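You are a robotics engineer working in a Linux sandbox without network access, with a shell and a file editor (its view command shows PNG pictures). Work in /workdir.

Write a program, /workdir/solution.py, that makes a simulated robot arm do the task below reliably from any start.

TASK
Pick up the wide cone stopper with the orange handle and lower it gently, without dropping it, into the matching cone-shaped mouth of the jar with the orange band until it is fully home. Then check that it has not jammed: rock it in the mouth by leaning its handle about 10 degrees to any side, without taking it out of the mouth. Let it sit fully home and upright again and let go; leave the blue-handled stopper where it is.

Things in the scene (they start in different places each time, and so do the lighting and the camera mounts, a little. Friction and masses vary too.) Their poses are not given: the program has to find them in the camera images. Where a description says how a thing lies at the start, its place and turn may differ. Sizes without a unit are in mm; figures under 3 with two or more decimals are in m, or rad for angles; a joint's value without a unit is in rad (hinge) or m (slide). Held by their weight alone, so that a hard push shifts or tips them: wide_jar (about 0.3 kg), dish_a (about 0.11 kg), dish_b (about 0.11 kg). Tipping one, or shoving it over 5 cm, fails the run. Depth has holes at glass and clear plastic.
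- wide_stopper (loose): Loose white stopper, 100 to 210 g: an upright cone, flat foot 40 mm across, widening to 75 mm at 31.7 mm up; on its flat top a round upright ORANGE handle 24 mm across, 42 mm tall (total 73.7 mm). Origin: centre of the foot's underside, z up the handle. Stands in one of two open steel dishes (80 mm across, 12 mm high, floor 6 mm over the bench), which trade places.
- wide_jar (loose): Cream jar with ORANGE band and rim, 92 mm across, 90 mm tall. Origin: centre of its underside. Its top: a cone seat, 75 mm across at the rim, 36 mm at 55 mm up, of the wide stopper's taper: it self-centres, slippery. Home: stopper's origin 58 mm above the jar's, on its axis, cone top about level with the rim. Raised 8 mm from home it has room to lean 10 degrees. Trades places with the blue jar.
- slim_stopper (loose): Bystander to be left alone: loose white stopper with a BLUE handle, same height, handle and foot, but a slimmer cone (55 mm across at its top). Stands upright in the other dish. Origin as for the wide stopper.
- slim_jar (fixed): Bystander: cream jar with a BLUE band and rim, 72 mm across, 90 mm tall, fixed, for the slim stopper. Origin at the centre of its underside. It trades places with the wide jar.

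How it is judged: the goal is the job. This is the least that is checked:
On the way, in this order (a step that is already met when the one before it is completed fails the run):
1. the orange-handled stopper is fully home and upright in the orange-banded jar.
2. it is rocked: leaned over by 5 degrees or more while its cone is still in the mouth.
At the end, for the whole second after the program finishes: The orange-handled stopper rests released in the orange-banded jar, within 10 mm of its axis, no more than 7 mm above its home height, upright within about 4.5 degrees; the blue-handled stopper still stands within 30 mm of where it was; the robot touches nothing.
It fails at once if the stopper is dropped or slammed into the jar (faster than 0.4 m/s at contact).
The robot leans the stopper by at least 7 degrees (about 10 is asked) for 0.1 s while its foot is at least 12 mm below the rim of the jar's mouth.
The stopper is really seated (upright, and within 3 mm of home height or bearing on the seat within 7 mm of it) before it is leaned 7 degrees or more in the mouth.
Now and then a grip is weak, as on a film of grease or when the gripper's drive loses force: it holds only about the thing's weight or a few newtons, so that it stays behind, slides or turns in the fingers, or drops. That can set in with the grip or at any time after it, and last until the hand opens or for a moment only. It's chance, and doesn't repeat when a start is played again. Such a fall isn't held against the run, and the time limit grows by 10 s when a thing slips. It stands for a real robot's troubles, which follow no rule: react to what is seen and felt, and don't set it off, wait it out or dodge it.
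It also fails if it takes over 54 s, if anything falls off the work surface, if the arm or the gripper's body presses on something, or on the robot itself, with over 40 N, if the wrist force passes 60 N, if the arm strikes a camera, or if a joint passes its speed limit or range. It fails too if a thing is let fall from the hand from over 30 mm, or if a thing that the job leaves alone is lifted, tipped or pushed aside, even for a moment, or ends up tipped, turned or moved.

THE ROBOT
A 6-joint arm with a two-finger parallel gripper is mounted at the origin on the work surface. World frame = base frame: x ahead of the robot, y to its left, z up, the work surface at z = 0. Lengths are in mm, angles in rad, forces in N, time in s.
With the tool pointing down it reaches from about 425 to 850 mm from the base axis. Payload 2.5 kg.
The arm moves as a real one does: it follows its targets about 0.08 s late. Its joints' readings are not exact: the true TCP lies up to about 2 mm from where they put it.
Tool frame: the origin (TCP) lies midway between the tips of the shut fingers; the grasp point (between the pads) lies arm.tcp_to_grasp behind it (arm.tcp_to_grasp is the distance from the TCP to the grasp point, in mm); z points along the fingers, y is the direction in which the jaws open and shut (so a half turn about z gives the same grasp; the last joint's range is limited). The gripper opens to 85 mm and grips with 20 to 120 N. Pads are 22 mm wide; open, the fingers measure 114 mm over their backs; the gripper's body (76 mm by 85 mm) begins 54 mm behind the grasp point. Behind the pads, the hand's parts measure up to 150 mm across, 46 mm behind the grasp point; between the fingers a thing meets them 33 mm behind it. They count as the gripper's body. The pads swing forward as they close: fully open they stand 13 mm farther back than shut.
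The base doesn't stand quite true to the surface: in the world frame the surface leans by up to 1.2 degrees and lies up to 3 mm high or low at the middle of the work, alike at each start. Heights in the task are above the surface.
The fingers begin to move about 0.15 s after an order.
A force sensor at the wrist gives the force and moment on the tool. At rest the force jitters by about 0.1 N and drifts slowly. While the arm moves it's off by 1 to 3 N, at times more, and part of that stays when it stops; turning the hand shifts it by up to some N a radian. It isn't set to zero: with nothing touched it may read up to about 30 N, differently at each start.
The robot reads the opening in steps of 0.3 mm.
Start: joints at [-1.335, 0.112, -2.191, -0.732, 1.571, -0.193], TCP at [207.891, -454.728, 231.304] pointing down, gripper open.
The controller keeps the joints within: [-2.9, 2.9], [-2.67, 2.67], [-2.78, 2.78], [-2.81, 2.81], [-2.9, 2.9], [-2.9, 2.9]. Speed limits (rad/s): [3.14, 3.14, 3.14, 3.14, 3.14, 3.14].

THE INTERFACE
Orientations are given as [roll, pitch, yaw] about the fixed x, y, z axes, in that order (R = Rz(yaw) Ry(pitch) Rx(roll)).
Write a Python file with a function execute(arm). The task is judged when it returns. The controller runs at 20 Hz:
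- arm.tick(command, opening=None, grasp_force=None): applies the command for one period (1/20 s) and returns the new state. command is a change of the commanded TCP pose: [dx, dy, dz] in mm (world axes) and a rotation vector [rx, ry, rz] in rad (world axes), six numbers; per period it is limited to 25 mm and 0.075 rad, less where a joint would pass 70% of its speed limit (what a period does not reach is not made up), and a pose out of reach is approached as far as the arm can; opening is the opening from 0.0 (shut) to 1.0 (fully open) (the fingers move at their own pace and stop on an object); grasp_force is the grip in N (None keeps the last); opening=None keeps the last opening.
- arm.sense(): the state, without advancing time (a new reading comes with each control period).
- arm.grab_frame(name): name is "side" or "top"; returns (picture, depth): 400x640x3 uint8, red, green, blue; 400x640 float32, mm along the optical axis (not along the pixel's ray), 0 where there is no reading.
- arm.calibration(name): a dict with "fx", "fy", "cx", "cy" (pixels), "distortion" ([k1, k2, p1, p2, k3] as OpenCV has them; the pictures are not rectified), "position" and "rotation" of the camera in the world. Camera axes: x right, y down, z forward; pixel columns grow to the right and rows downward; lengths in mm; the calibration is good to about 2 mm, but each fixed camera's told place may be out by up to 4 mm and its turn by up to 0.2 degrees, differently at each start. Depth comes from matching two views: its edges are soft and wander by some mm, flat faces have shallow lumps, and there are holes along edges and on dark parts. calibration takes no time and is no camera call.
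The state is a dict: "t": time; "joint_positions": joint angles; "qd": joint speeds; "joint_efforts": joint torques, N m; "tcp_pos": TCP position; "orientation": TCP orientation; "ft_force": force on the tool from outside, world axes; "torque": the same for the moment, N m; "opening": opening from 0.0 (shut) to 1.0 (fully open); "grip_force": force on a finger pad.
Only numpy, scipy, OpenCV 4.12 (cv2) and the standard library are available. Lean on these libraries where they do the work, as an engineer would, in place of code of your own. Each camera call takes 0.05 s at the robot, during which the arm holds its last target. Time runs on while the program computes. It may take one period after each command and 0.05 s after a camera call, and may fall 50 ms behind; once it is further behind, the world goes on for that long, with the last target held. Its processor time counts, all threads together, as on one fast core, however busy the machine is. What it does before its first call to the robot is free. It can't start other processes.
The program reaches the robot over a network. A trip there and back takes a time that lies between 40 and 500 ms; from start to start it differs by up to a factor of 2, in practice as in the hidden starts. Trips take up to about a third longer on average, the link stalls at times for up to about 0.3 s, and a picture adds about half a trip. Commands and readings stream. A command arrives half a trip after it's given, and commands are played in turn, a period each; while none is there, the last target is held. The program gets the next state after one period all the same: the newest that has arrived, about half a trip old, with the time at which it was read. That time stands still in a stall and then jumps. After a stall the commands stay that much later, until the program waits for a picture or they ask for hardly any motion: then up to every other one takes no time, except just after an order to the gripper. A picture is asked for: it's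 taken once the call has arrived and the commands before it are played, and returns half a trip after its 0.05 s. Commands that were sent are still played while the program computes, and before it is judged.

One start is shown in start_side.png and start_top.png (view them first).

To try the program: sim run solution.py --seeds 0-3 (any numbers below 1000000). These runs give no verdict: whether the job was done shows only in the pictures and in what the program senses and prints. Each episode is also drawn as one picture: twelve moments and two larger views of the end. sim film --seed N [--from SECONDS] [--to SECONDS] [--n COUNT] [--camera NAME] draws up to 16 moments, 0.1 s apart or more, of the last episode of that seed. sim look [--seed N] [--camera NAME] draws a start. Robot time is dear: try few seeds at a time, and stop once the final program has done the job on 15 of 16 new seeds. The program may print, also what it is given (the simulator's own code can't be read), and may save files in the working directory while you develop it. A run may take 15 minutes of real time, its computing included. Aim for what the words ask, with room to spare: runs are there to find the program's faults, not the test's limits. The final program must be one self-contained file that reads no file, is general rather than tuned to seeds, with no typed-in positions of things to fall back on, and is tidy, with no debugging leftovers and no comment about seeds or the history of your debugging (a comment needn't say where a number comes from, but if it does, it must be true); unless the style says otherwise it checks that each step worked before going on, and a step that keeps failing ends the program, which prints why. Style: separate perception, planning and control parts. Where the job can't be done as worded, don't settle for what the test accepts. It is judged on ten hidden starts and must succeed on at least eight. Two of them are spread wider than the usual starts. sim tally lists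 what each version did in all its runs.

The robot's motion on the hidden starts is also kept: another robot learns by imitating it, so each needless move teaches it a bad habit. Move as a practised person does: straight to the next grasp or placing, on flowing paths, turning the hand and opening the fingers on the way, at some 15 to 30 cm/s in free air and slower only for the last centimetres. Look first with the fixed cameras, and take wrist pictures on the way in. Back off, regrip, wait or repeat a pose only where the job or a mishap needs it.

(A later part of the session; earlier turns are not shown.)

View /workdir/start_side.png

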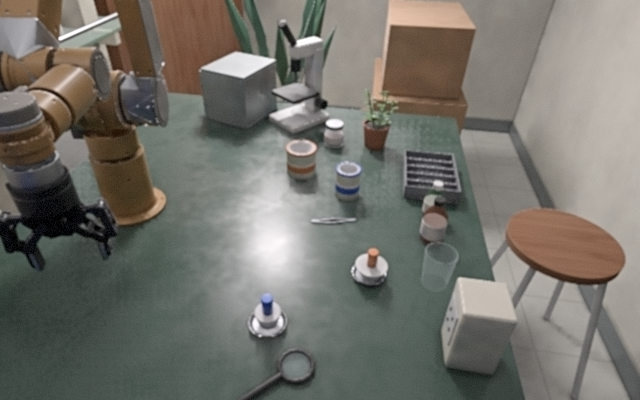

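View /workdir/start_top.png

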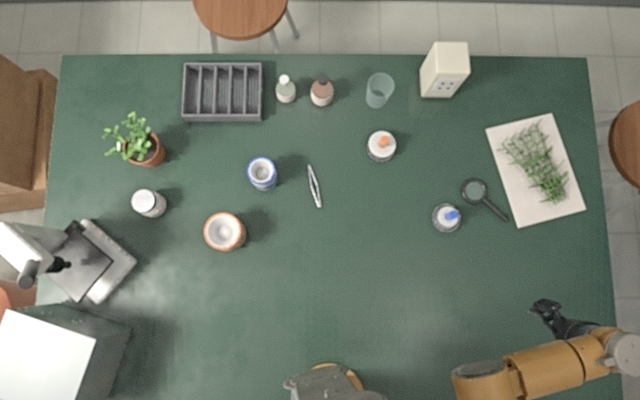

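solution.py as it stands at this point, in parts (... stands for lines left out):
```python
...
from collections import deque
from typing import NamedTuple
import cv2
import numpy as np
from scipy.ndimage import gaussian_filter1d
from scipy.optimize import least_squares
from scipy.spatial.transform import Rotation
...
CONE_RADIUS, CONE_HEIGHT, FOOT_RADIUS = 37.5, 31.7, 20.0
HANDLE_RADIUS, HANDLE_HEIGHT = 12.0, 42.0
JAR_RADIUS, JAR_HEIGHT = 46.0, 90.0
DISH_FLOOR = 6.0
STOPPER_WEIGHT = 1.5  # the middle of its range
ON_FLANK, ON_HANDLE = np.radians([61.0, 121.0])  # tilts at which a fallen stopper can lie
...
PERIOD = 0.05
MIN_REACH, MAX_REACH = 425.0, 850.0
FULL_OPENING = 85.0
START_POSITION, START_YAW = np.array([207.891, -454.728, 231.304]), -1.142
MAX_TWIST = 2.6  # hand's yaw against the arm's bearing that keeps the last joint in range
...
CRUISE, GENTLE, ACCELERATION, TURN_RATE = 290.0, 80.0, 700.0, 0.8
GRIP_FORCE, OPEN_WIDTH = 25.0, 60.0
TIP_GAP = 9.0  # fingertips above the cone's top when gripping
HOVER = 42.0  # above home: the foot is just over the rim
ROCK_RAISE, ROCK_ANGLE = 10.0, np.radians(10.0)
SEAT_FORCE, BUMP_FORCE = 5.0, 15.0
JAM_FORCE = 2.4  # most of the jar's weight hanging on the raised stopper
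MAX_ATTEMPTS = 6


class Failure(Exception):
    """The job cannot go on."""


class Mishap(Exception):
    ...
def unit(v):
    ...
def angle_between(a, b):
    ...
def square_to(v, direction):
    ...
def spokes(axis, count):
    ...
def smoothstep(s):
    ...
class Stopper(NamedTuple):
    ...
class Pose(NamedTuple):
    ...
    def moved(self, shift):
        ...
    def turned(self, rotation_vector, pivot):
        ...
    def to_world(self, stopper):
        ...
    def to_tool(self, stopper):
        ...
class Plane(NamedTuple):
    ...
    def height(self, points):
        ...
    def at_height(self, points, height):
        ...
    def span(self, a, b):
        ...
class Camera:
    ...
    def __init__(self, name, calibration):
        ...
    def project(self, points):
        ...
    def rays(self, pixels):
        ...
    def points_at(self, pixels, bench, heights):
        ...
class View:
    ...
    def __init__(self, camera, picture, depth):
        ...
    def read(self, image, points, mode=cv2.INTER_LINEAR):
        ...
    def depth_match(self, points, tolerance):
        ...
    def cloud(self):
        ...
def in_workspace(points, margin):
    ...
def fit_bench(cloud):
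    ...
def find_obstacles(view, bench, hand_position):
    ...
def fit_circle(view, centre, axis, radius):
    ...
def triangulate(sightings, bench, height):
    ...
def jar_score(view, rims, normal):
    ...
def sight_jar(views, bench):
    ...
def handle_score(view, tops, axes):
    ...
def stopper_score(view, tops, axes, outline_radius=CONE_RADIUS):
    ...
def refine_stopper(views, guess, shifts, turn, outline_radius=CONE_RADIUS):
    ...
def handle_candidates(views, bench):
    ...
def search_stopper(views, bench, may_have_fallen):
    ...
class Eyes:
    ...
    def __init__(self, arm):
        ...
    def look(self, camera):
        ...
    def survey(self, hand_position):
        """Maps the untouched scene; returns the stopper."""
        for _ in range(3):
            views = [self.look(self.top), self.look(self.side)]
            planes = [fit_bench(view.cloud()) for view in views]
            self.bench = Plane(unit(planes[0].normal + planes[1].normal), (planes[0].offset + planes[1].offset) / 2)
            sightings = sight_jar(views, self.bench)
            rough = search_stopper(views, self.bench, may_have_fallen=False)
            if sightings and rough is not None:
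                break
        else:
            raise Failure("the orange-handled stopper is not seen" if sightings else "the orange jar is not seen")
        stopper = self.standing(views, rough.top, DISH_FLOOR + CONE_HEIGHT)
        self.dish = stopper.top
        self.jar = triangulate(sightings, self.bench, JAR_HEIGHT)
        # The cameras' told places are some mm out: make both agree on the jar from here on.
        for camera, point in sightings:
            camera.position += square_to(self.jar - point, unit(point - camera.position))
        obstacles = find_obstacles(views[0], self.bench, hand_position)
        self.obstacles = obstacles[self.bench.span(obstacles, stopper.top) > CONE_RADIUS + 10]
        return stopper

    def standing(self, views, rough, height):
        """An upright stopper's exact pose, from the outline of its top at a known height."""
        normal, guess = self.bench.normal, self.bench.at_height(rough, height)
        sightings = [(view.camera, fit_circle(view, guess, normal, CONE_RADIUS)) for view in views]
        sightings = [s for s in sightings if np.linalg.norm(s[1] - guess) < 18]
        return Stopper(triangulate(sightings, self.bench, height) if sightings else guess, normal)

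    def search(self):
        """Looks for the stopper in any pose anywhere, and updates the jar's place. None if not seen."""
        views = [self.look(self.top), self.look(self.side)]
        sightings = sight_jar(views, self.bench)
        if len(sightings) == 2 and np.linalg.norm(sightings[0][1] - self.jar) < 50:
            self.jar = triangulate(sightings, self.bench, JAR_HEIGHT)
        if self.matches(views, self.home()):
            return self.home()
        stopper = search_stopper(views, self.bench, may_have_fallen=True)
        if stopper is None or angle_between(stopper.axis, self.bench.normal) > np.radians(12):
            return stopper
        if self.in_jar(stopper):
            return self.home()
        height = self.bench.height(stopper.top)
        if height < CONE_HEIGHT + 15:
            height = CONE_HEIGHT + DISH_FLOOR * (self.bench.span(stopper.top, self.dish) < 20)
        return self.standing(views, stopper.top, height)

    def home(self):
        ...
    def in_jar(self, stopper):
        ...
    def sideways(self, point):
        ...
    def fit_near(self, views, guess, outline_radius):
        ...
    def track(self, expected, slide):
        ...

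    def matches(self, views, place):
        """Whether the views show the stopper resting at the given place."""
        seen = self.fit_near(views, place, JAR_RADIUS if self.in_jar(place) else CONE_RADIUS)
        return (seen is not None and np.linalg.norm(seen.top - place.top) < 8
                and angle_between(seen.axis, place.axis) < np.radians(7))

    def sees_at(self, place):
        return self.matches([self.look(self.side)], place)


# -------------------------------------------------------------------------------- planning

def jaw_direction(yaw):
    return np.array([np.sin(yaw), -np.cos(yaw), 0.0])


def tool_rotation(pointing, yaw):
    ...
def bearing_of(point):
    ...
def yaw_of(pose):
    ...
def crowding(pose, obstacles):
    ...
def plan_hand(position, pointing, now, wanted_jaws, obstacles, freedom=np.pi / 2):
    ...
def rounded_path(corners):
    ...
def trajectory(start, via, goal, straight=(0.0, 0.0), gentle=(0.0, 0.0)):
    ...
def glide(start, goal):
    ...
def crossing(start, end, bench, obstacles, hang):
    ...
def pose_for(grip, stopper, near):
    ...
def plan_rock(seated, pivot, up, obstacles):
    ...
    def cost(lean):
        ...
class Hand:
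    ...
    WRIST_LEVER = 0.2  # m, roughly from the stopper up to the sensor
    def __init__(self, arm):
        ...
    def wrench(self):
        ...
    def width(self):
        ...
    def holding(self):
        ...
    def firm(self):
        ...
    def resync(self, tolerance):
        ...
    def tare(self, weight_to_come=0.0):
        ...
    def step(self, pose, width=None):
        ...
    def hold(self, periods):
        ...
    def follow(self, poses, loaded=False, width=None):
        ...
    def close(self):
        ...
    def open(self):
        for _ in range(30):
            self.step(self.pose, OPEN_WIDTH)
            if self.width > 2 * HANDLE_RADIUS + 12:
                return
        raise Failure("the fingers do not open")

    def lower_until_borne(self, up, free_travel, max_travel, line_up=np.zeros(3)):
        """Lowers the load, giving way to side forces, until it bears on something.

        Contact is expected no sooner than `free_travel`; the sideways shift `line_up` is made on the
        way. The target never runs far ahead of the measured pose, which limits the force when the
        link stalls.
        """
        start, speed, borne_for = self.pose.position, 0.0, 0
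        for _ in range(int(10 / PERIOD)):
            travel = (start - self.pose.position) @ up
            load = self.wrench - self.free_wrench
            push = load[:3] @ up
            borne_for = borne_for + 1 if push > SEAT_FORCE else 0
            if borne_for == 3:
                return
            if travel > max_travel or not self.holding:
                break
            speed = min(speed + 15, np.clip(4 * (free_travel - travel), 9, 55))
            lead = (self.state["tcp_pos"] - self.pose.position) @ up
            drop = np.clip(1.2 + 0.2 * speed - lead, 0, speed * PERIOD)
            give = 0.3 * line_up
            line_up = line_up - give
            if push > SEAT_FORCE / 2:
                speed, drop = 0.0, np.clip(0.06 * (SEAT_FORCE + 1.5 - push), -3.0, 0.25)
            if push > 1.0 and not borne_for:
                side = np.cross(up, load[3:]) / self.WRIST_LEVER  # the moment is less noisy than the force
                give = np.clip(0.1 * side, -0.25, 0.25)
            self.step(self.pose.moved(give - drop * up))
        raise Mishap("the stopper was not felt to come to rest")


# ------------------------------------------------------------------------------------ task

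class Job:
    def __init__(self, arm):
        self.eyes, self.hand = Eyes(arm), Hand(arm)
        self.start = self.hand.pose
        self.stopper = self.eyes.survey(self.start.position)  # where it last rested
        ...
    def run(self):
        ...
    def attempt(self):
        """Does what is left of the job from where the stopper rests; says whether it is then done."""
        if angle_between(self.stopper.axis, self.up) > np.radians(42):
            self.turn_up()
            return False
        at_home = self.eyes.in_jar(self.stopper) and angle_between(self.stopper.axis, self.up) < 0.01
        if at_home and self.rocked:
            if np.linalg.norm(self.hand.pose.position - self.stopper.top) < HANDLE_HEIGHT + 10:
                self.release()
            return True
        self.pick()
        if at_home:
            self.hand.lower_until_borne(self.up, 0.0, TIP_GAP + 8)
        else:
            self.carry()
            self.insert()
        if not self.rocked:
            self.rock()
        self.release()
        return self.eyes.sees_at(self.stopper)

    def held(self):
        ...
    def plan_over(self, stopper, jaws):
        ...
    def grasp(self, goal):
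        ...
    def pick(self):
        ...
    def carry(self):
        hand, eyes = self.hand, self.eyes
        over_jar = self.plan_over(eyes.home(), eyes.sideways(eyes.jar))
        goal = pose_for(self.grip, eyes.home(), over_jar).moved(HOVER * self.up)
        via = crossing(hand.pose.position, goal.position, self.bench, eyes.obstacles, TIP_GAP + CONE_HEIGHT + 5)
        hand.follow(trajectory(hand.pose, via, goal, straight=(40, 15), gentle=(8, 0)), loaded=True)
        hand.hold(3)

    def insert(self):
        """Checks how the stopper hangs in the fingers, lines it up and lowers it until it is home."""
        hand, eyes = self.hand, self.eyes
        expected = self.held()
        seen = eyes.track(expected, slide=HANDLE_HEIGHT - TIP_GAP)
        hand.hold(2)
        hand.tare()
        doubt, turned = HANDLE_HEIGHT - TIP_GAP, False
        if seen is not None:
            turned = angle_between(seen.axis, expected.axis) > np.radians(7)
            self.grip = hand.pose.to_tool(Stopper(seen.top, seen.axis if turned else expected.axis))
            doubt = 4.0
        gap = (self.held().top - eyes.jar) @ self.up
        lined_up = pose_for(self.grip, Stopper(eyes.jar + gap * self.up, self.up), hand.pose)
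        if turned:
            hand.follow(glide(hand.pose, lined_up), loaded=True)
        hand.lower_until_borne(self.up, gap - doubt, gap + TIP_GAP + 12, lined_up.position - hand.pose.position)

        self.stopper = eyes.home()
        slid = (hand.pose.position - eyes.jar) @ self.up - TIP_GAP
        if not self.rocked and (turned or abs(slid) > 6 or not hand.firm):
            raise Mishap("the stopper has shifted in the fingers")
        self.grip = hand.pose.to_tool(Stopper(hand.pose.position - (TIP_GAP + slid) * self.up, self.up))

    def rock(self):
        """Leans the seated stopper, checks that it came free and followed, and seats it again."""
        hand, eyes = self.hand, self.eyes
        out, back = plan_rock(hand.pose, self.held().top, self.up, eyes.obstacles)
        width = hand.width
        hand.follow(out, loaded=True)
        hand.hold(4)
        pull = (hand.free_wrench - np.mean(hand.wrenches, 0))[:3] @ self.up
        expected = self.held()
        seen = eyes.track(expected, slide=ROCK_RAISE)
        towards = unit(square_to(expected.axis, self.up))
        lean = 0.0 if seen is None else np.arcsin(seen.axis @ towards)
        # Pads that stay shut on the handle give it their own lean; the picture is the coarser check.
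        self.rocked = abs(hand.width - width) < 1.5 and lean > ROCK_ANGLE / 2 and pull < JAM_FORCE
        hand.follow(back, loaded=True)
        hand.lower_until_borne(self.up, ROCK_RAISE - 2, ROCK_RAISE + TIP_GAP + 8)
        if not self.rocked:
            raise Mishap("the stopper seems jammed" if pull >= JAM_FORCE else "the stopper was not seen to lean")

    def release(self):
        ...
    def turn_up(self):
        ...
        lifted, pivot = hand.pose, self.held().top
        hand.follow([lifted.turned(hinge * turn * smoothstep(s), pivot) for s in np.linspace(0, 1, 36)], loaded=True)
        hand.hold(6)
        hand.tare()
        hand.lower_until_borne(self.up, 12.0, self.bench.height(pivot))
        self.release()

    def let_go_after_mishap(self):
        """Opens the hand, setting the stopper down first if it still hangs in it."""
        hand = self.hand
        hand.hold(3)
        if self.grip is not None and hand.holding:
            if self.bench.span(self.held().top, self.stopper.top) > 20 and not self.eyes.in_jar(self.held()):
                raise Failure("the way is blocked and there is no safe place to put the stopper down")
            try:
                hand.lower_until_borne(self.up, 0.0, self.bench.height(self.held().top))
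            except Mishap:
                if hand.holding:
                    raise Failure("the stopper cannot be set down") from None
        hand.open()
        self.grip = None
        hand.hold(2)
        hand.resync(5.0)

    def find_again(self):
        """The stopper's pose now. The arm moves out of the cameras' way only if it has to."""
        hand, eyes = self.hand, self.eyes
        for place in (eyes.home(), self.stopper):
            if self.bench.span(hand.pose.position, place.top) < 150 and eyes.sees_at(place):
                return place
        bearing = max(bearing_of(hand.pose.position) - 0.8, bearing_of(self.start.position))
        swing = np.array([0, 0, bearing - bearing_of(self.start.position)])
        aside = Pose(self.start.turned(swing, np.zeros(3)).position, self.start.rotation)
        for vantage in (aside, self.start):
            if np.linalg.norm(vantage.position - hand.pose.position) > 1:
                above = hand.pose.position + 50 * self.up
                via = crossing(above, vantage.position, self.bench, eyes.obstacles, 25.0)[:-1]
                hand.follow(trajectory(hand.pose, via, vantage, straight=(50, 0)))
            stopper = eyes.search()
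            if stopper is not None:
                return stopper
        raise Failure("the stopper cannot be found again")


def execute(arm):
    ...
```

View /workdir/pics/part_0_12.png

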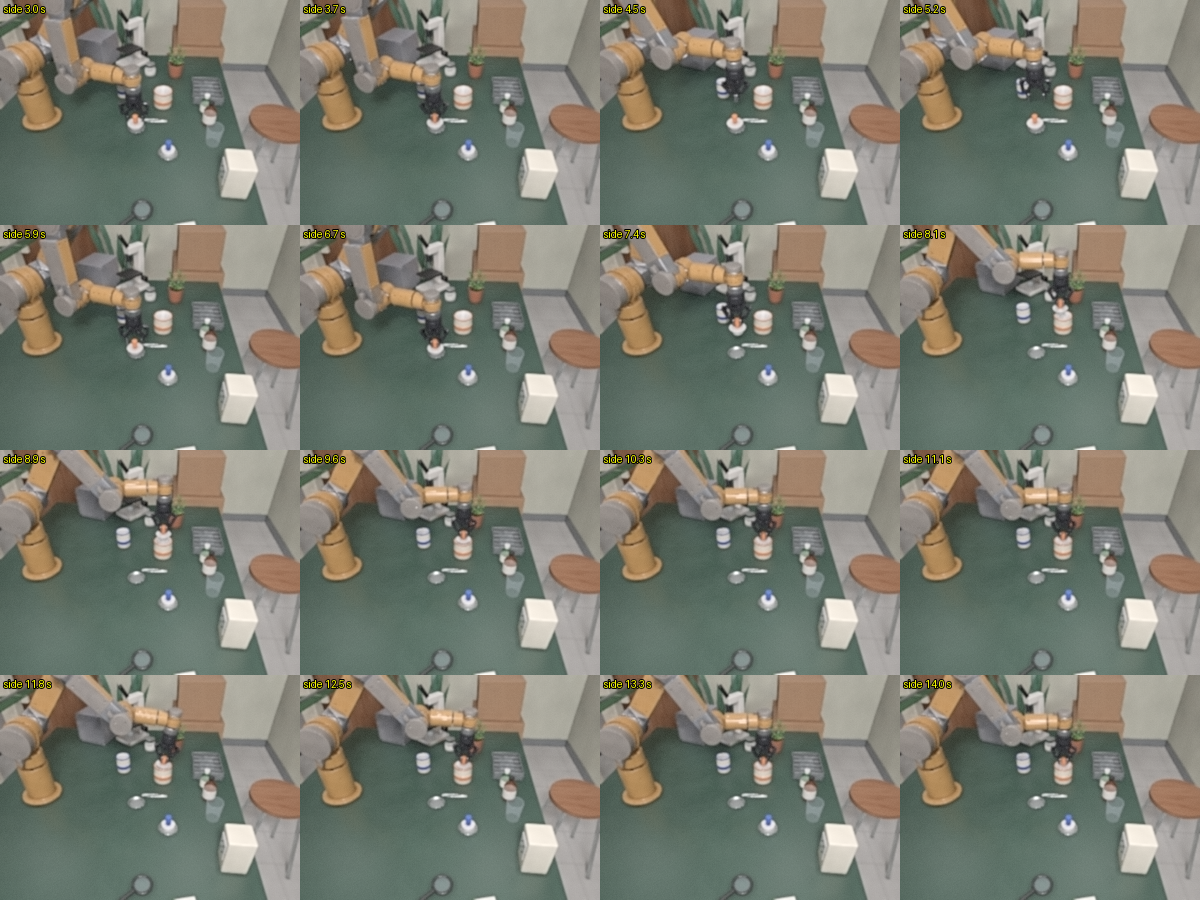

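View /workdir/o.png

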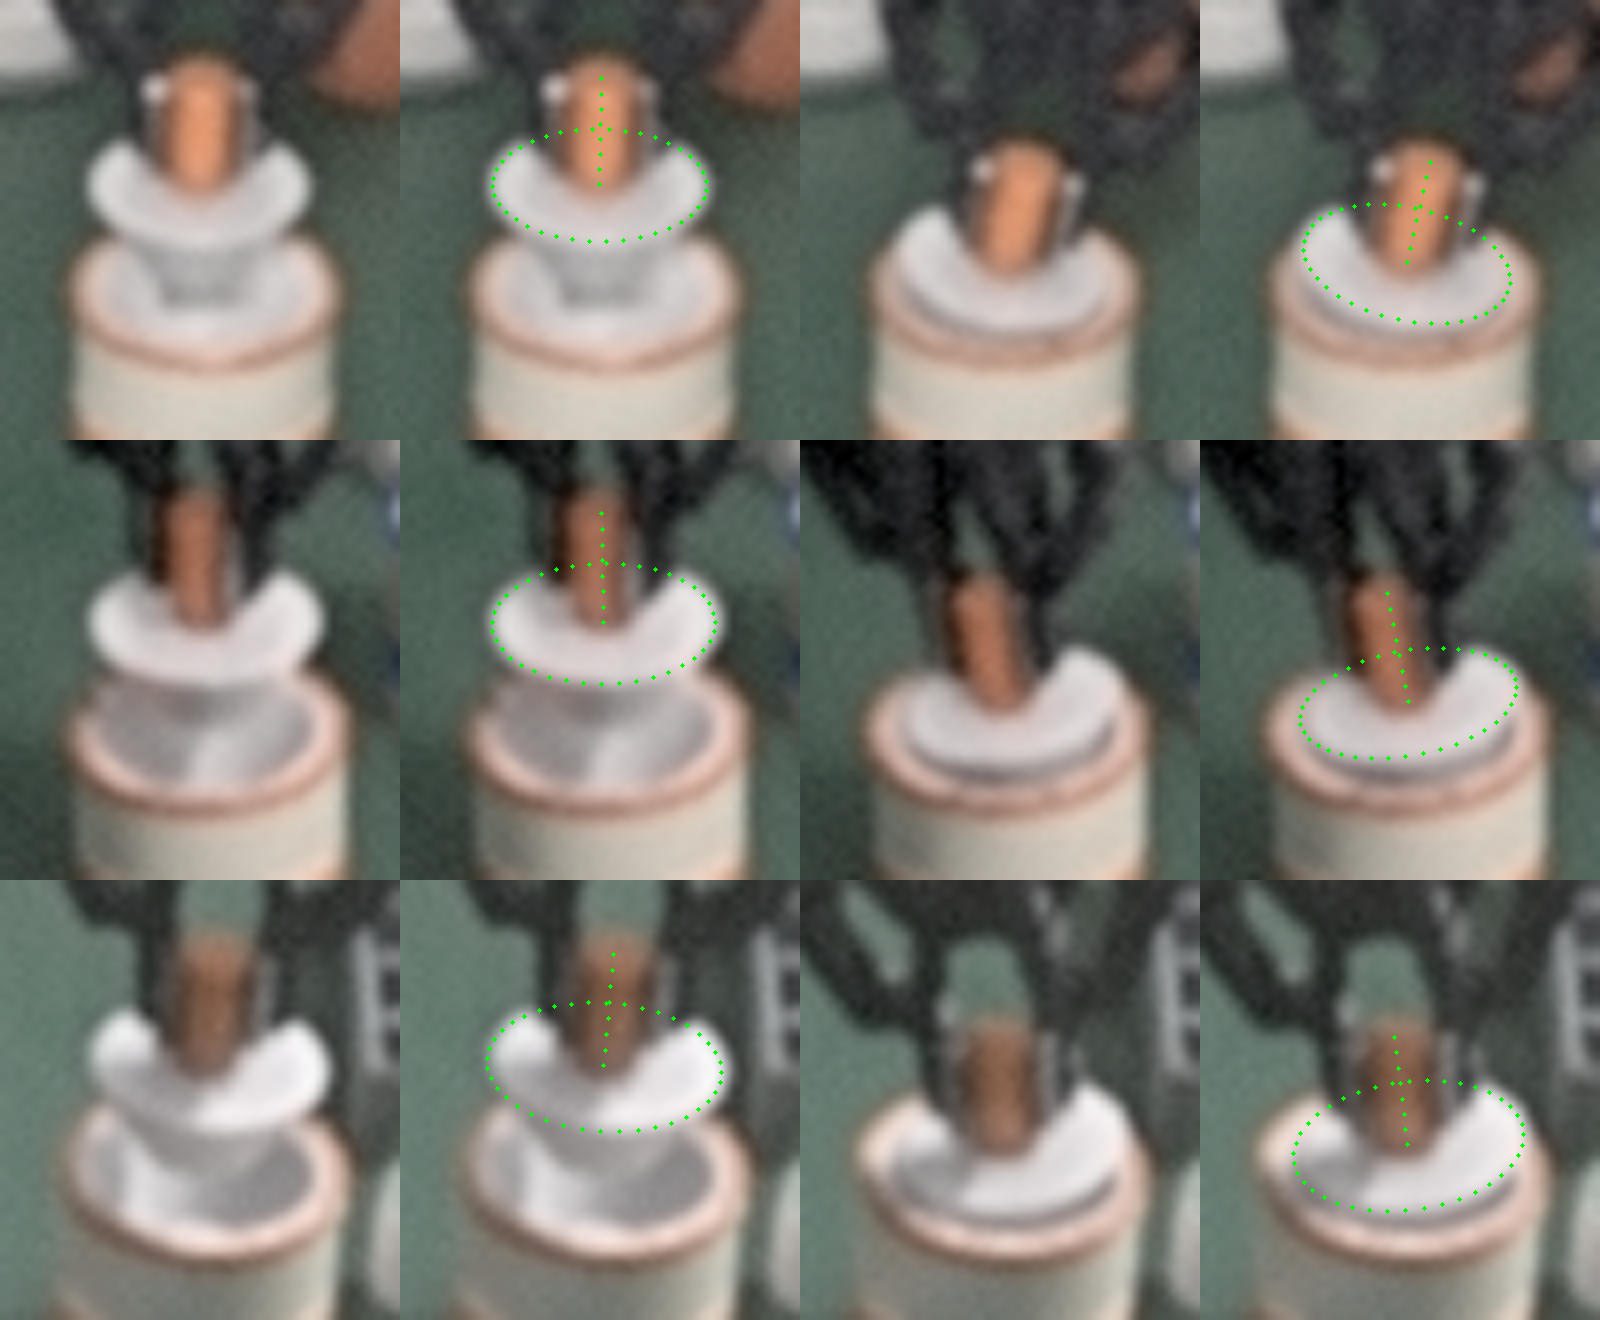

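```bash
cd /workdir; python3 - <<'E'
s=open('solution.py').read()
def rep(a,b):
    global s
    assert s.count(a)==1,(s.count(a),a); s=s.replace(a,b)
def between(a,b,new):
    global s
    i=s.index(a); j=s.index(b,i); s=s[:i]+new+s[j:]
between('        stopper = self.standing(views, rough.top, DISH','        obstacles = find_obstacles(','''        self.jar = triangulate(sightings, self.bench, JAR_HEIGHT)
        # The cameras' told places are some mm out: make both agree on the jar from here on.
        for camera, point in sightings:
            camera.position += square_to(self.jar - point, unit(point - camera.position))
        stopper = self.standing(views, rough.top, DISH_FLOOR + CONE_HEIGHT)
        self.dish = stopper.top
''')
between('    def sees_at(','# -------------------------------------------------------------------------------- planning','''    def sees_home(self):
        return self.matches([self.look(self.side)], self.home())

    def find_near(self, places):
        """The stopper, if the side camera shows it at home or standing at one of the places; else None."""
        view = self.look(self.side)
        if self.matches([view], self.home()):
            return self.home()
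        for place in places:
            if not self.in_jar(place) and self.matches([view], place):
                return self.standing([view], place.top, self.bench.height(place.top))
        return None


''')
rep('''        """The stopper, if the side camera shows it at home or standing at one of the places; else None."""''','''        """The stopper, if the side camera shows it at home or standing at the given place; else None."""''')
rep("def find_near(self, places)","def find_near(self, place)")
rep('''        for place in places:
            if not self.in_jar(place) and self.matches([view], place):
                return self.standing([view], place.top, self.bench.height(place.top))
''','''        if not self.in_jar(place) and self.matches([view], Stopper(place.top, self.bench.normal)):
            return self.standing([view], place.top, self.bench.height(place.top))
''')
rep("return self.eyes.sees_at(self.stopper)","return self.eyes.sees_home()")
between('    def lower_until_borne','# ------------------------------------------------------------------------------------ task','''    def lower_until_borne(self, up, free_travel, max_travel, line_up=np.zeros(3)):
        """Lowers the load, giving way to side forces; says whether it came to bear firmly on something.

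        Contact is expected no sooner than `free_travel`; the sideways shift `line_up` is made on the
        way. The target never runs far ahead of the measured pose, which limits the force when the
        link stalls.
        """
        start, speed, borne_for = self.pose.position, 0.0, 0
        for _ in range(int(10 / PERIOD)):
            travel = (start - self.pose.position) @ up
            load = self.wrench - self.free_wrench
            push = load[:3] @ up
            borne_for = borne_for + 1 if push > SEAT_FORCE else 0
            if borne_for == 3:
                return True
            if travel > max_travel or not self.holding:
                break
            speed = min(speed + 15, np.clip(4 * (free_travel - travel), 9, 55))
            if push > SEAT_FORCE / 2:
                speed = 5.0 if push < SEAT_FORCE else np.clip(SEAT_FORCE + 2 - push, -50, 2)
            lead = (self.state["tcp_pos"] - self.pose.position) @ up
            drop = min(speed * PERIOD, max(1.5 + 0.2 * speed - lead, 0))
            speed = max(speed, 0)
            shift, line_up = 0.3 * line_up, 0.7 * line_up
            if push > 1.0 and not borne_for:
                side = np.cross(up, load[3:]) / self.WRIST_LEVER  # the moment is less noisy than the force
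                shift = shift + np.clip(0.05 * side, -0.25, 0.25)
            self.step(self.pose.moved(shift - drop * up))
        return False


''')
rep('''            self.hand.lower_until_borne(self.up, 0.0, TIP_GAP + 8)
''','''            self.press_home()
''')
between('    def insert(self)','    def rock(self','''    def insert(self):
        """Checks how the stopper hangs in the fingers, lines it up and lowers it until it is home."""
        hand, eyes = self.hand, self.eyes
        expected = self.held()
        seen = eyes.track(expected, slide=HANDLE_HEIGHT - TIP_GAP)
        hand.hold(1)
        hand.tare()
        doubt, turned = HANDLE_HEIGHT - TIP_GAP, False
        if seen is not None:
            # Between the pads the handle can only slide, or turn about the line of the jaws.
            axis = unit(square_to(seen.axis, hand.pose.rotation.apply([0, 1, 0])))
            turned = angle_between(axis, expected.axis) > np.radians(7)
            slid = (expected.top - seen.top) @ self.up > MAX_SLIDE
            top = seen.top if slid else self.bench.at_height(seen.top, self.bench.height(expected.top))
            self.grip = hand.pose.to_tool(Stopper(top, axis if turned else expected.axis))
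            doubt = 4.0
        gap = (self.held().top - eyes.jar) @ self.up
        lined_up = pose_for(self.grip, Stopper(eyes.jar + gap * self.up, self.up), hand.pose)
        if turned:
            hand.follow(glide(hand.pose, lined_up), loaded=True)
        self.stopper = eyes.home()
        borne = hand.lower_until_borne(self.up, gap - doubt, gap + MAX_SLIDE + 1, lined_up.position - hand.pose.position)
        tip_gap = (hand.pose.position - eyes.jar) @ self.up
        if not self.rocked and (turned or not borne or not hand.firm or abs(tip_gap - TIP_GAP) > MAX_SLIDE):
            raise Mishap("the stopper has slipped in the fingers")
        self.grip = hand.pose.to_tool(Stopper(hand.pose.position - tip_gap * self.up, self.up))

    def press_home(self):
        """Makes sure that a stopper gripped in the jar bears on its seat."""
        if not self.hand.lower_until_borne(self.up, 0.0, MAX_SLIDE):
            raise Mishap("the stopper slides in the fingers")

''')
rep("ROCK_RAISE + TIP_GAP + 8)","ROCK_RAISE + 3)")
rep("MAX_ATTEMPTS = 6","MAX_SLIDE = 5.5  # of the handle in the fingers, before it is gripped afresh\nMAX_ATTEMPTS = 6")
between('    def let_go_after_mishap','        bearing = max(','''    def let_go_after_mishap(self):
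        """Opens the hand, setting the stopper down first if it still hangs in it."""
        hand = self.hand
        if self.grip is not None and hand.holding:
            top = self.held().top
            rest = self.eyes.jar if self.eyes.in_jar(self.held()) else self.stopper.top
            if self.bench.span(top, rest) > 20:
                raise Failure("the way is blocked and there is no safe place to put the stopper down")
            gap = (top - rest) @ self.up
            if gap > 3:
                hand.lower_until_borne(self.up, gap - 20, gap + 3)
        hand.open()
        self.grip = None
        hand.resync(5.0)

    def find_again(self):
        """The stopper's pose now. The arm moves out of the cameras' way only if it has to."""
        hand, eyes = self.hand, self.eyes
        stopper = eyes.find_near(self.stopper)
        if stopper is not None:
            return stopper
''')
rep('''    def search(self):
        """Looks for the stopper in any pose anywhere, and updates the jar's place. None if not seen."""
''','''    def search(self):
        """The stopper in any pose anywhere, or None. A fallen one is watched until it stops rolling."""
        stopper = self.search_once()
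        for _ in range(8):
            if stopper is None or angle_between(stopper.axis, self.bench.normal) < 0.01:
                break
            before, stopper = stopper, self.search_once()
            if stopper is not None and np.linalg.norm(stopper.top - before.top) < 3:
                return Stopper((stopper.top + before.top) / 2, unit(stopper.axis + before.axis))
        return stopper

    def search_once(self):
        """Looks for the stopper with both cameras, and updates the jar's place."""
''')
open('solution.py','w').write(s)
E
cat > inj.txt <<'E'

# fault injection
_MODE='@MODE@'; _done=[False]; _carry=Job.carry
def _c(self):
    if _done[0]: return _carry(self)
    _done[0]=True; h=self.hand
    if _MODE=='drop':
        st=Hand.step; k=[0]
        def step(s,p,w=None):
            k[0]+=1
            if k[0]==20: w=32.0
            st(s,p,w)
        Hand.step=step
        return _carry(self)
    obs=self.eyes.obstacles; top=self.held().top
    cand=[self.bench.at_height(np.array([x,y,0.]),45) for x in range(480,660,20) for y in range(-330,0,20)]
    spot=max(cand,key=lambda c:min(self.bench.span(obs,c).min(),self.bench.span(top,c),170)-0.05*abs(c[0]-560))
    goal=h.pose.moved(spot-top)
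    h.follow(trajectory(h.pose,crossing(h.pose.position,goal.position,self.bench,obs,45),goal))
    a=(top[0]*7.3)%(2*np.pi); hinge=np.array([np.cos(a),np.sin(a),0])
    if hinge[1]>0.5 or hinge[1]<-0.5: hinge=unit(hinge*[2,0.8,0])
    p=h.pose; piv=self.held().top
    h.follow([p.turned(hinge*np.radians(52)*smoothstep(s),piv) for s in np.linspace(0,1,40)]); h.follow(glide(h.pose,h.pose.moved(-7*self.up))); h.hold(5)
    print('  INJ put at',piv,self.held().axis)
    h.open(); self.grip=None; h.hold(5); self.release()
    raise Mishap('injected')
Job.carry=_c
E
(cat solution.py harness.txt; sed s/@MODE@/drop/ inj.txt) > dev_drop.py; (cat solution.py harness.txt; sed s/@MODE@/lie/ inj.txt) > dev_lie.py
sim run dev_drop.py --seeds 18; sim run dev_lie.py --seeds 19-20
```

```text
seed 18: ran (49.11 s, 2.07 s of it while the program computed)
  peaks (forces smoothed over 0.04 s; joint_speed as a share of its limit): {'wrist_N': 49.72, 'joint_speed': 0.7}
  printed:
      fit 0.86 [428.9 -57.5  36.1] 1.0
     jar [553.9 169.1  93.7] stopper [428.8 -57.4  34.6]
    5.0 s: the stopper slipped out of the fingers
     5.3 let_go_after_mishap tcp-jar z 69.1 
      near find_again 46.0 0.41 None
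      near find_again 37.5 0.32 None
      fit 0.45 [557.3 170.3  91. ] 3.0
      near find_again 46.0 0.45 None
      fit 0.55 [424.3 108.4  29.7] 120.0
      fit 0.56 [421.  107.7  29.3] 114.0
      fit 0.56 [421.6 108.2  28.4] 115.0
      fit 0.44 [628.4 478.3  67.9] 19.0
      fit 0.44 [554.1 169.7  92.6] 3.0
      near find_again 46.0 0.44 None
      fit 0.54 [422.2 108.9  29.2] 118.0
      fit 0.55 [420.5 108.9  29.6] 115.0
      fit 0.54 [422.9 109.1  29.9] 120.0
      fit 0.44 [627.8 480.   66. ] 19.0
     7.5 find_again tcp-jar z 147.2 Stopper(top=array([420.8, 108.3,  29.5]), axis=array([-0.9,  0.2, -0.4]))
    10.9 s: the hand bumped into something
     10.9 let_go_after_mishap tcp-jar z -32.9 
      near find_again 46.0 0.41 None
      near find_again 37.5 0.29 None
      fit 0.45 [553.8 170.   91.5] 2.0
      near find_again 46.0 0.45 None
      fit 0.54 [412.9 138.2  29.7] 116.0
      fit 0.54 [412.9 138.5  29.9] 116.0
      fit 0.54 [413.8 138.   29.2] 119.0
      fit 0.44 [628.  478.7  67.7] 19.0
      fit 0.45 [556.7 169.9  91.9] 4.0
      near find_again 46.0 0.45 None
      fit 0.54 [413.3 138.   30.8] 119.0
      fit 0.54 [411.5 138.8  30.8] 113.0
      fit 0.54 [411.7 138.4  30.2] 114.0
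      fit 0.44 [626.9 479.4  67.5] 18.0
     13.1 find_again tcp-jar z 147.2 Stopper(top=array([413.1, 138.2,  30.4]), axis=array([-0.8,  0.3, -0.5]))
    16.6 s: the hand bumped into something
     16.7 let_go_after_mishap tcp-jar z -25.1 
      near find_again 46.0 0.42 None
      near find_again 37.5 0.45 None
      fit 0.44 [558.  169.8  91.8] 3.0
      near find_again 46.0 0.44 None
      fit 0.47 [418.4 138.   30. ] 113.0
      fit 0.47 [418.4 138.   29.6] 113.0
      fit 0.50 [419.1 135.9  40.8] 63.0
      fit 0.44 [628.6 480.5  66.3] 20.0
      fit 0.45 [558.1 169.6  91.4] 4.0
      near find_again 46.0 0.45 None
      fit 0.52 [417.8 138.5  30.3] 114.0
      fit 0.52 [418.4 138.3  30.2] 117.0
      fit 0.52 [417.8 138.4  30.6] 114.0
      fit 0.44 [626.5 479.3  68.8] 17.0
      fit 0.45 [557.1 169.8  91.5] 3.0
      near find_again 46.0 0.45 None
      fit 0.52 [419.7 138.3  30.9] 121.0
      fit 0.52 [419.4 138.3  30.6] 120.0
      fit 0.51 [420.2 137.6  32. ] 122.0
      fit 0.43 [627.3 479.4  67.8] 18.0
     21.1 find_again tcp-jar z 153.2 Stopper(top=array([418.9, 138.3,  30.4]), axis=array([-0.8,  0.4, -0.5]))
    27.3 s: the fingers missed the handle
     27.4 let_go_after_mishap tcp-jar z -43.1 
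      near find_again 46.0 0.44 None
      near find_again 37.5 0.39 None
      fit 0.44 [557.5 170.1  91.7] 3.0
      near find_again 46.0 0.44 None
      fit 0.51 [425.  143.2  40.7] 60.0
      fit 0.44 [626.6 480.8  66.7] 18.0
      fit 0.47 [427.5 145.3  37. ] 52.0
      fit 0.44 [627.8 480.8  65.3] 19.0
      fit 0.45 [557.4 170.   91.8] 3.0
      near find_again 46.0 0.45 None
      fit 0.51 [425.3 143.1  40.1] 60.0
      fit 0.44 [626.9 481.5  65.9] 18.0
      fit 0.44 [627.2 480.7  66.4] 18.0
      fit 0.45 [426.5 146.4  33.2] 47.0
     29.6 find_again tcp-jar z 146.7 Stopper(top=array([425.1, 143.1,  40.4]), axis=array([-0.8,  0.3,  0.5]))
    33.7 s: the fingers missed the handle
     34.2 let_go_after_mishap tcp-jar z -46.9 
      near find_again 46.0 0.41 None
      near find_again 37.5 0.24 None
      fit 0.45 [553.7 169.9  91.2] 3.0
      near find_again 46.0 0.45 None
      fit 0.52 [465.8 163.4  32.6] 115.0
      fit 0.43 [627.4 478.6  68.3] 19.0
      fit 0.43 [628.5 481.3  64.3] 19.0
      fit 0.43 [627.7 479.4  67.6] 19.0
      fit 0.45 [554.6 169.5  91.7] 2.0
      near find_again 46.0 0.45 None
      fit 0.51 [465.7 163.5  30.9] 115.0
      fit 0.44 [627.  479.   68.8] 19.0
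      fit 0.44 [627.3 477.5  70.7] 19.0
      fit 0.44 [627.6 479.4  68.5] 19.0
     36.5 find_again tcp-jar z 146.2 Stopper(top=array([465.8, 163.5,  31.8]), axis=array([ 0.2,  0.9, -0.4]))
     44.8 release tcp-jar z 12.3 
     44.8 turn_up tcp-jar z 12.3 
      near find_again 46.0 0.46 None
      near find_again 37.5 0.56 ('h 0.47', array([-1.9, -0.3, -1.1]), array([16.5,  2.7]))
      fit 0.45 [568.8 156.4  92.3] 2.0
      near find_again 46.0 0.45 None
      fit 0.65 [467.1 160.4  36.7] 56.0
      fit 0.65 [467.1 159.9  37.5] 56.0
      fit 0.65 [466.1 160.   39.1] 55.0
      fit 0.64 [465.5 160.4  35.8] 53.0
      fit 0.45 [569.3 156.3  92.6] 2.0
      near find_again 46.0 0.45 None
      fit 0.65 [467.2 160.4  36.4] 56.0
      fit 0.65 [467.4 160.   36.3] 56.0
      fit 0.65 [467.4 160.4  35.9] 56.0
      fit 0.65 [467.4 160.1  36. ] 56.0
     46.9 find_again tcp-jar z 146.2 Stopper(top=array([467.2, 160. ,  36.9]), axis=array([0.1, 0.8, 0.6]))
    Stopped: the job was not done in 6 attempts.
    /workdir/data/r_428_57.pkl
seed 18 drawn, picture: /workdir/pics/film_20_18.png
1 run
seed 19: ran (35.31 s, 0.38 s of it while the program computed)
  peaks (forces smoothed over 0.04 s; joint_speed as a share of its limit): {'wrist_N': 7.49, 'joint_speed': 0.56}
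  printed:
      fit 0.85 [ 520.6 -299.2   31. ] 1.0
     jar [660.3 103.5  93. ] stopper [ 521.  -299.5   32.7]
      INJ put at [ 619.4 -110.6   44.9] [0.5 0.6 0.6]
     8.4 release tcp-jar z -9.1 
    8.4 s: injected
     8.5 let_go_after_mishap tcp-jar z -9.1 
      near find_again 46.0 0.35 None
      near find_again 37.5 0.40 None
      fit 0.48 [660.9 103.   92.4] 1.0
      near find_again 46.0 0.48 None
      fit 0.68 [624.5 -99.7  31.9] 59.0
      fit 0.68 [624.4 -99.8  31.6] 59.0
      fit 0.68 [624.9 -99.9  32.2] 58.0
      fit 0.39 [643.8 457.2  73.1] 30.0
      fit 0.48 [660.8 103.2  90.6] 2.0
      near find_again 46.0 0.48 None
      fit 0.67 [ 624.5 -100.    31.9] 59.0
      fit 0.63 [624.8 -97.2  30.9] 43.0
      fit 0.67 [ 624.2 -100.2   32.5] 59.0
      fit 0.38 [648.5 458.7  68. ] 33.0
     10.8 find_again tcp-jar z 149.8 Stopper(top=array([624.5, -99.9,  31.9]), axis=array([0.5, 0.7, 0.5]))
     20.3 release tcp-jar z 12.0 
     20.3 turn_up tcp-jar z 12.0 
      near find_again 46.0 0.49 None
      near find_again 37.5 0.81 ('h 0.83', array([ 2.7,  0.1, -2. ]), array([  1.1, -11.7]))
      fit 0.48 [661.3 102.9  91.2] 1.0
      near find_again 46.0 0.48 None
      fit 0.86 [627.7 -99.3  30.7] 0.0
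      fit 0.86 [627.7 -99.2  30.5] 1.0
      fit 0.86 [627.6 -98.8  30.5] 1.0
      fit 0.39 [648.8 458.3  68.2] 34.0
     22.6 find_again tcp-jar z 150.7 Stopper(top=array([627.4, -99.3,  31.1]), axis=array([-0., -0.,  1.]))
      near insert 37.5 0.78 ('h 0.87', array([ 1.3, -0. , -0.3]), array([ 1. , -0.8]))
     30.0 insert tcp-jar z 6.7 
      near rock 37.5 0.68 ('h 0.83', array([ 1.1, -0. ,  0.6]), array([-7.5, -0.5]))
     33.0 rock tcp-jar z 6.5 
     33.9 release tcp-jar z 66.5 
      near release 46.0 0.73 ('h 0.79', array([ 0.5, -0. ,  1.2]), array([ 1.4, -0.8]))
    Done: the stopper was seated, rocked and left at home.
    /workdir/data/r_521_299.pkl
seed 20: ran (41.53 s, 0.78 s of it while the program computed)
  peaks (forces smoothed over 0.04 s; joint_speed as a share of its limit): {'wrist_N': 17.41, 'joint_speed': 0.7}
  printed:
      fit 0.83 [ 549.7 -234.5   32.7] 1.0
     jar [678.3  97.5  88.7] stopper [ 549.8 -234.2   30.9]
      INJ put at [519.5 -50.4  39.6] [-0.6 -0.5  0.6]
     8.5 release tcp-jar z -10.1 
    8.5 s: injected
     8.6 let_go_after_mishap tcp-jar z -10.1 
      near find_again 46.0 0.47 None
      near find_again 37.5 0.43 None
      fit 0.46 [680.5  97.8  88.9] 2.0
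      near find_again 46.0 0.46 None
      fit 0.78 [515.7 -61.2  26.4] 60.0
      fit 0.78 [515.6 -61.1  25.5] 60.0
      fit 0.78 [515.5 -61.6  25.8] 59.0
      fit 0.41 [634.8 474.2  60. ] 27.0
      fit 0.46 [680.3  97.8  88.4] 2.0
      near find_again 46.0 0.46 None
      fit 0.80 [514.8 -60.3  25.9] 60.0
      fit 0.80 [514.8 -60.2  25.7] 59.0
      fit 0.80 [514.7 -60.7  26.1] 59.0
      fit 0.41 [634.9 474.3  60.1] 27.0
     10.6 find_again tcp-jar z 153.3 Stopper(top=array([515.1, -60.9,  25.7]), axis=array([-0.6, -0.6,  0.5]))
     19.8 release tcp-jar z 15.1 
     19.8 turn_up tcp-jar z 15.1 
      near find_again 46.0 0.44 None
      near find_again 37.5 0.60 ('h 0.54', array([13.8,  2.2,  5.5]), array([ 9.9, 17.3]))
      fit 0.46 [680.3  97.6  88. ] 1.0
      near find_again 46.0 0.46 None
      fit 0.82 [534.  -37.6  29.4] 13.0
      fit 0.82 [533.7 -37.8  29.5] 13.0
      fit 0.82 [533.8 -37.7  29.8] 13.0
      fit 0.41 [634.4 474.4  59.5] 26.0
      fit 0.46 [680.9  97.7  88.8] 1.0
      near find_again 46.0 0.46 None
      fit 0.83 [533.  -37.7  30.1] 13.0
      fit 0.83 [533.1 -37.9  30.1] 12.0
      fit 0.83 [533.  -37.8  29.9] 13.0
      fit 0.41 [633.2 475.4  59.1] 24.0
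     22.1 find_again tcp-jar z 152.7 Stopper(top=array([533.4, -37.7,  29.9]), axis=array([-0. , -0.2,  1. ]))
    26.3 s: the hand bumped into something
     26.6 let_go_after_mishap tcp-jar z -53.6 
      near find_again 46.0 0.48 None
      near find_again 37.5 0.75 ('h 0.78', array([13.6,  1.8,  0. ]), array([  3. , -10.8]))
      fit 0.46 [680.4  97.6  88.3] 1.0
      near find_again 46.0 0.46 None
      fit 0.84 [548.9 -38.6  25.5] 0.0
      fit 0.84 [548.8 -38.5  25.5] 0.0
      fit 0.84 [548.9 -38.4  25.4] 0.0
      fit 0.41 [630.9 474.5  59.4] 20.0
     28.9 find_again tcp-jar z 152.2 Stopper(top=array([548.2, -38.3,  26.6]), axis=array([-0., -0.,  1.]))
      near insert 37.5 0.75 ('h 0.92', array([-0.5,  0. ,  0.5]), array([-1. , -3.4]))
     36.3 insert tcp-jar z 6.4 
      near rock 37.5 0.69 ('h 0.89', array([-0.4,  0. ,  0.2]), array([-9., -2.]))
     39.2 rock tcp-jar z 7.1 
     40.1 release tcp-jar z 67.1 
      near release 46.0 0.72 ('h 0.77', array([ 1.5, -0.1,  1.8]), array([-0.3, -1.5]))
    Done: the stopper was seated, rocked and left at home.
    /workdir/data/r_549_234.pkl
seed 19 drawn, picture: /workdir/pics/film_22_19.png
seed 20 drawn, picture: /workdir/pics/film_22_20.png
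2 run
```

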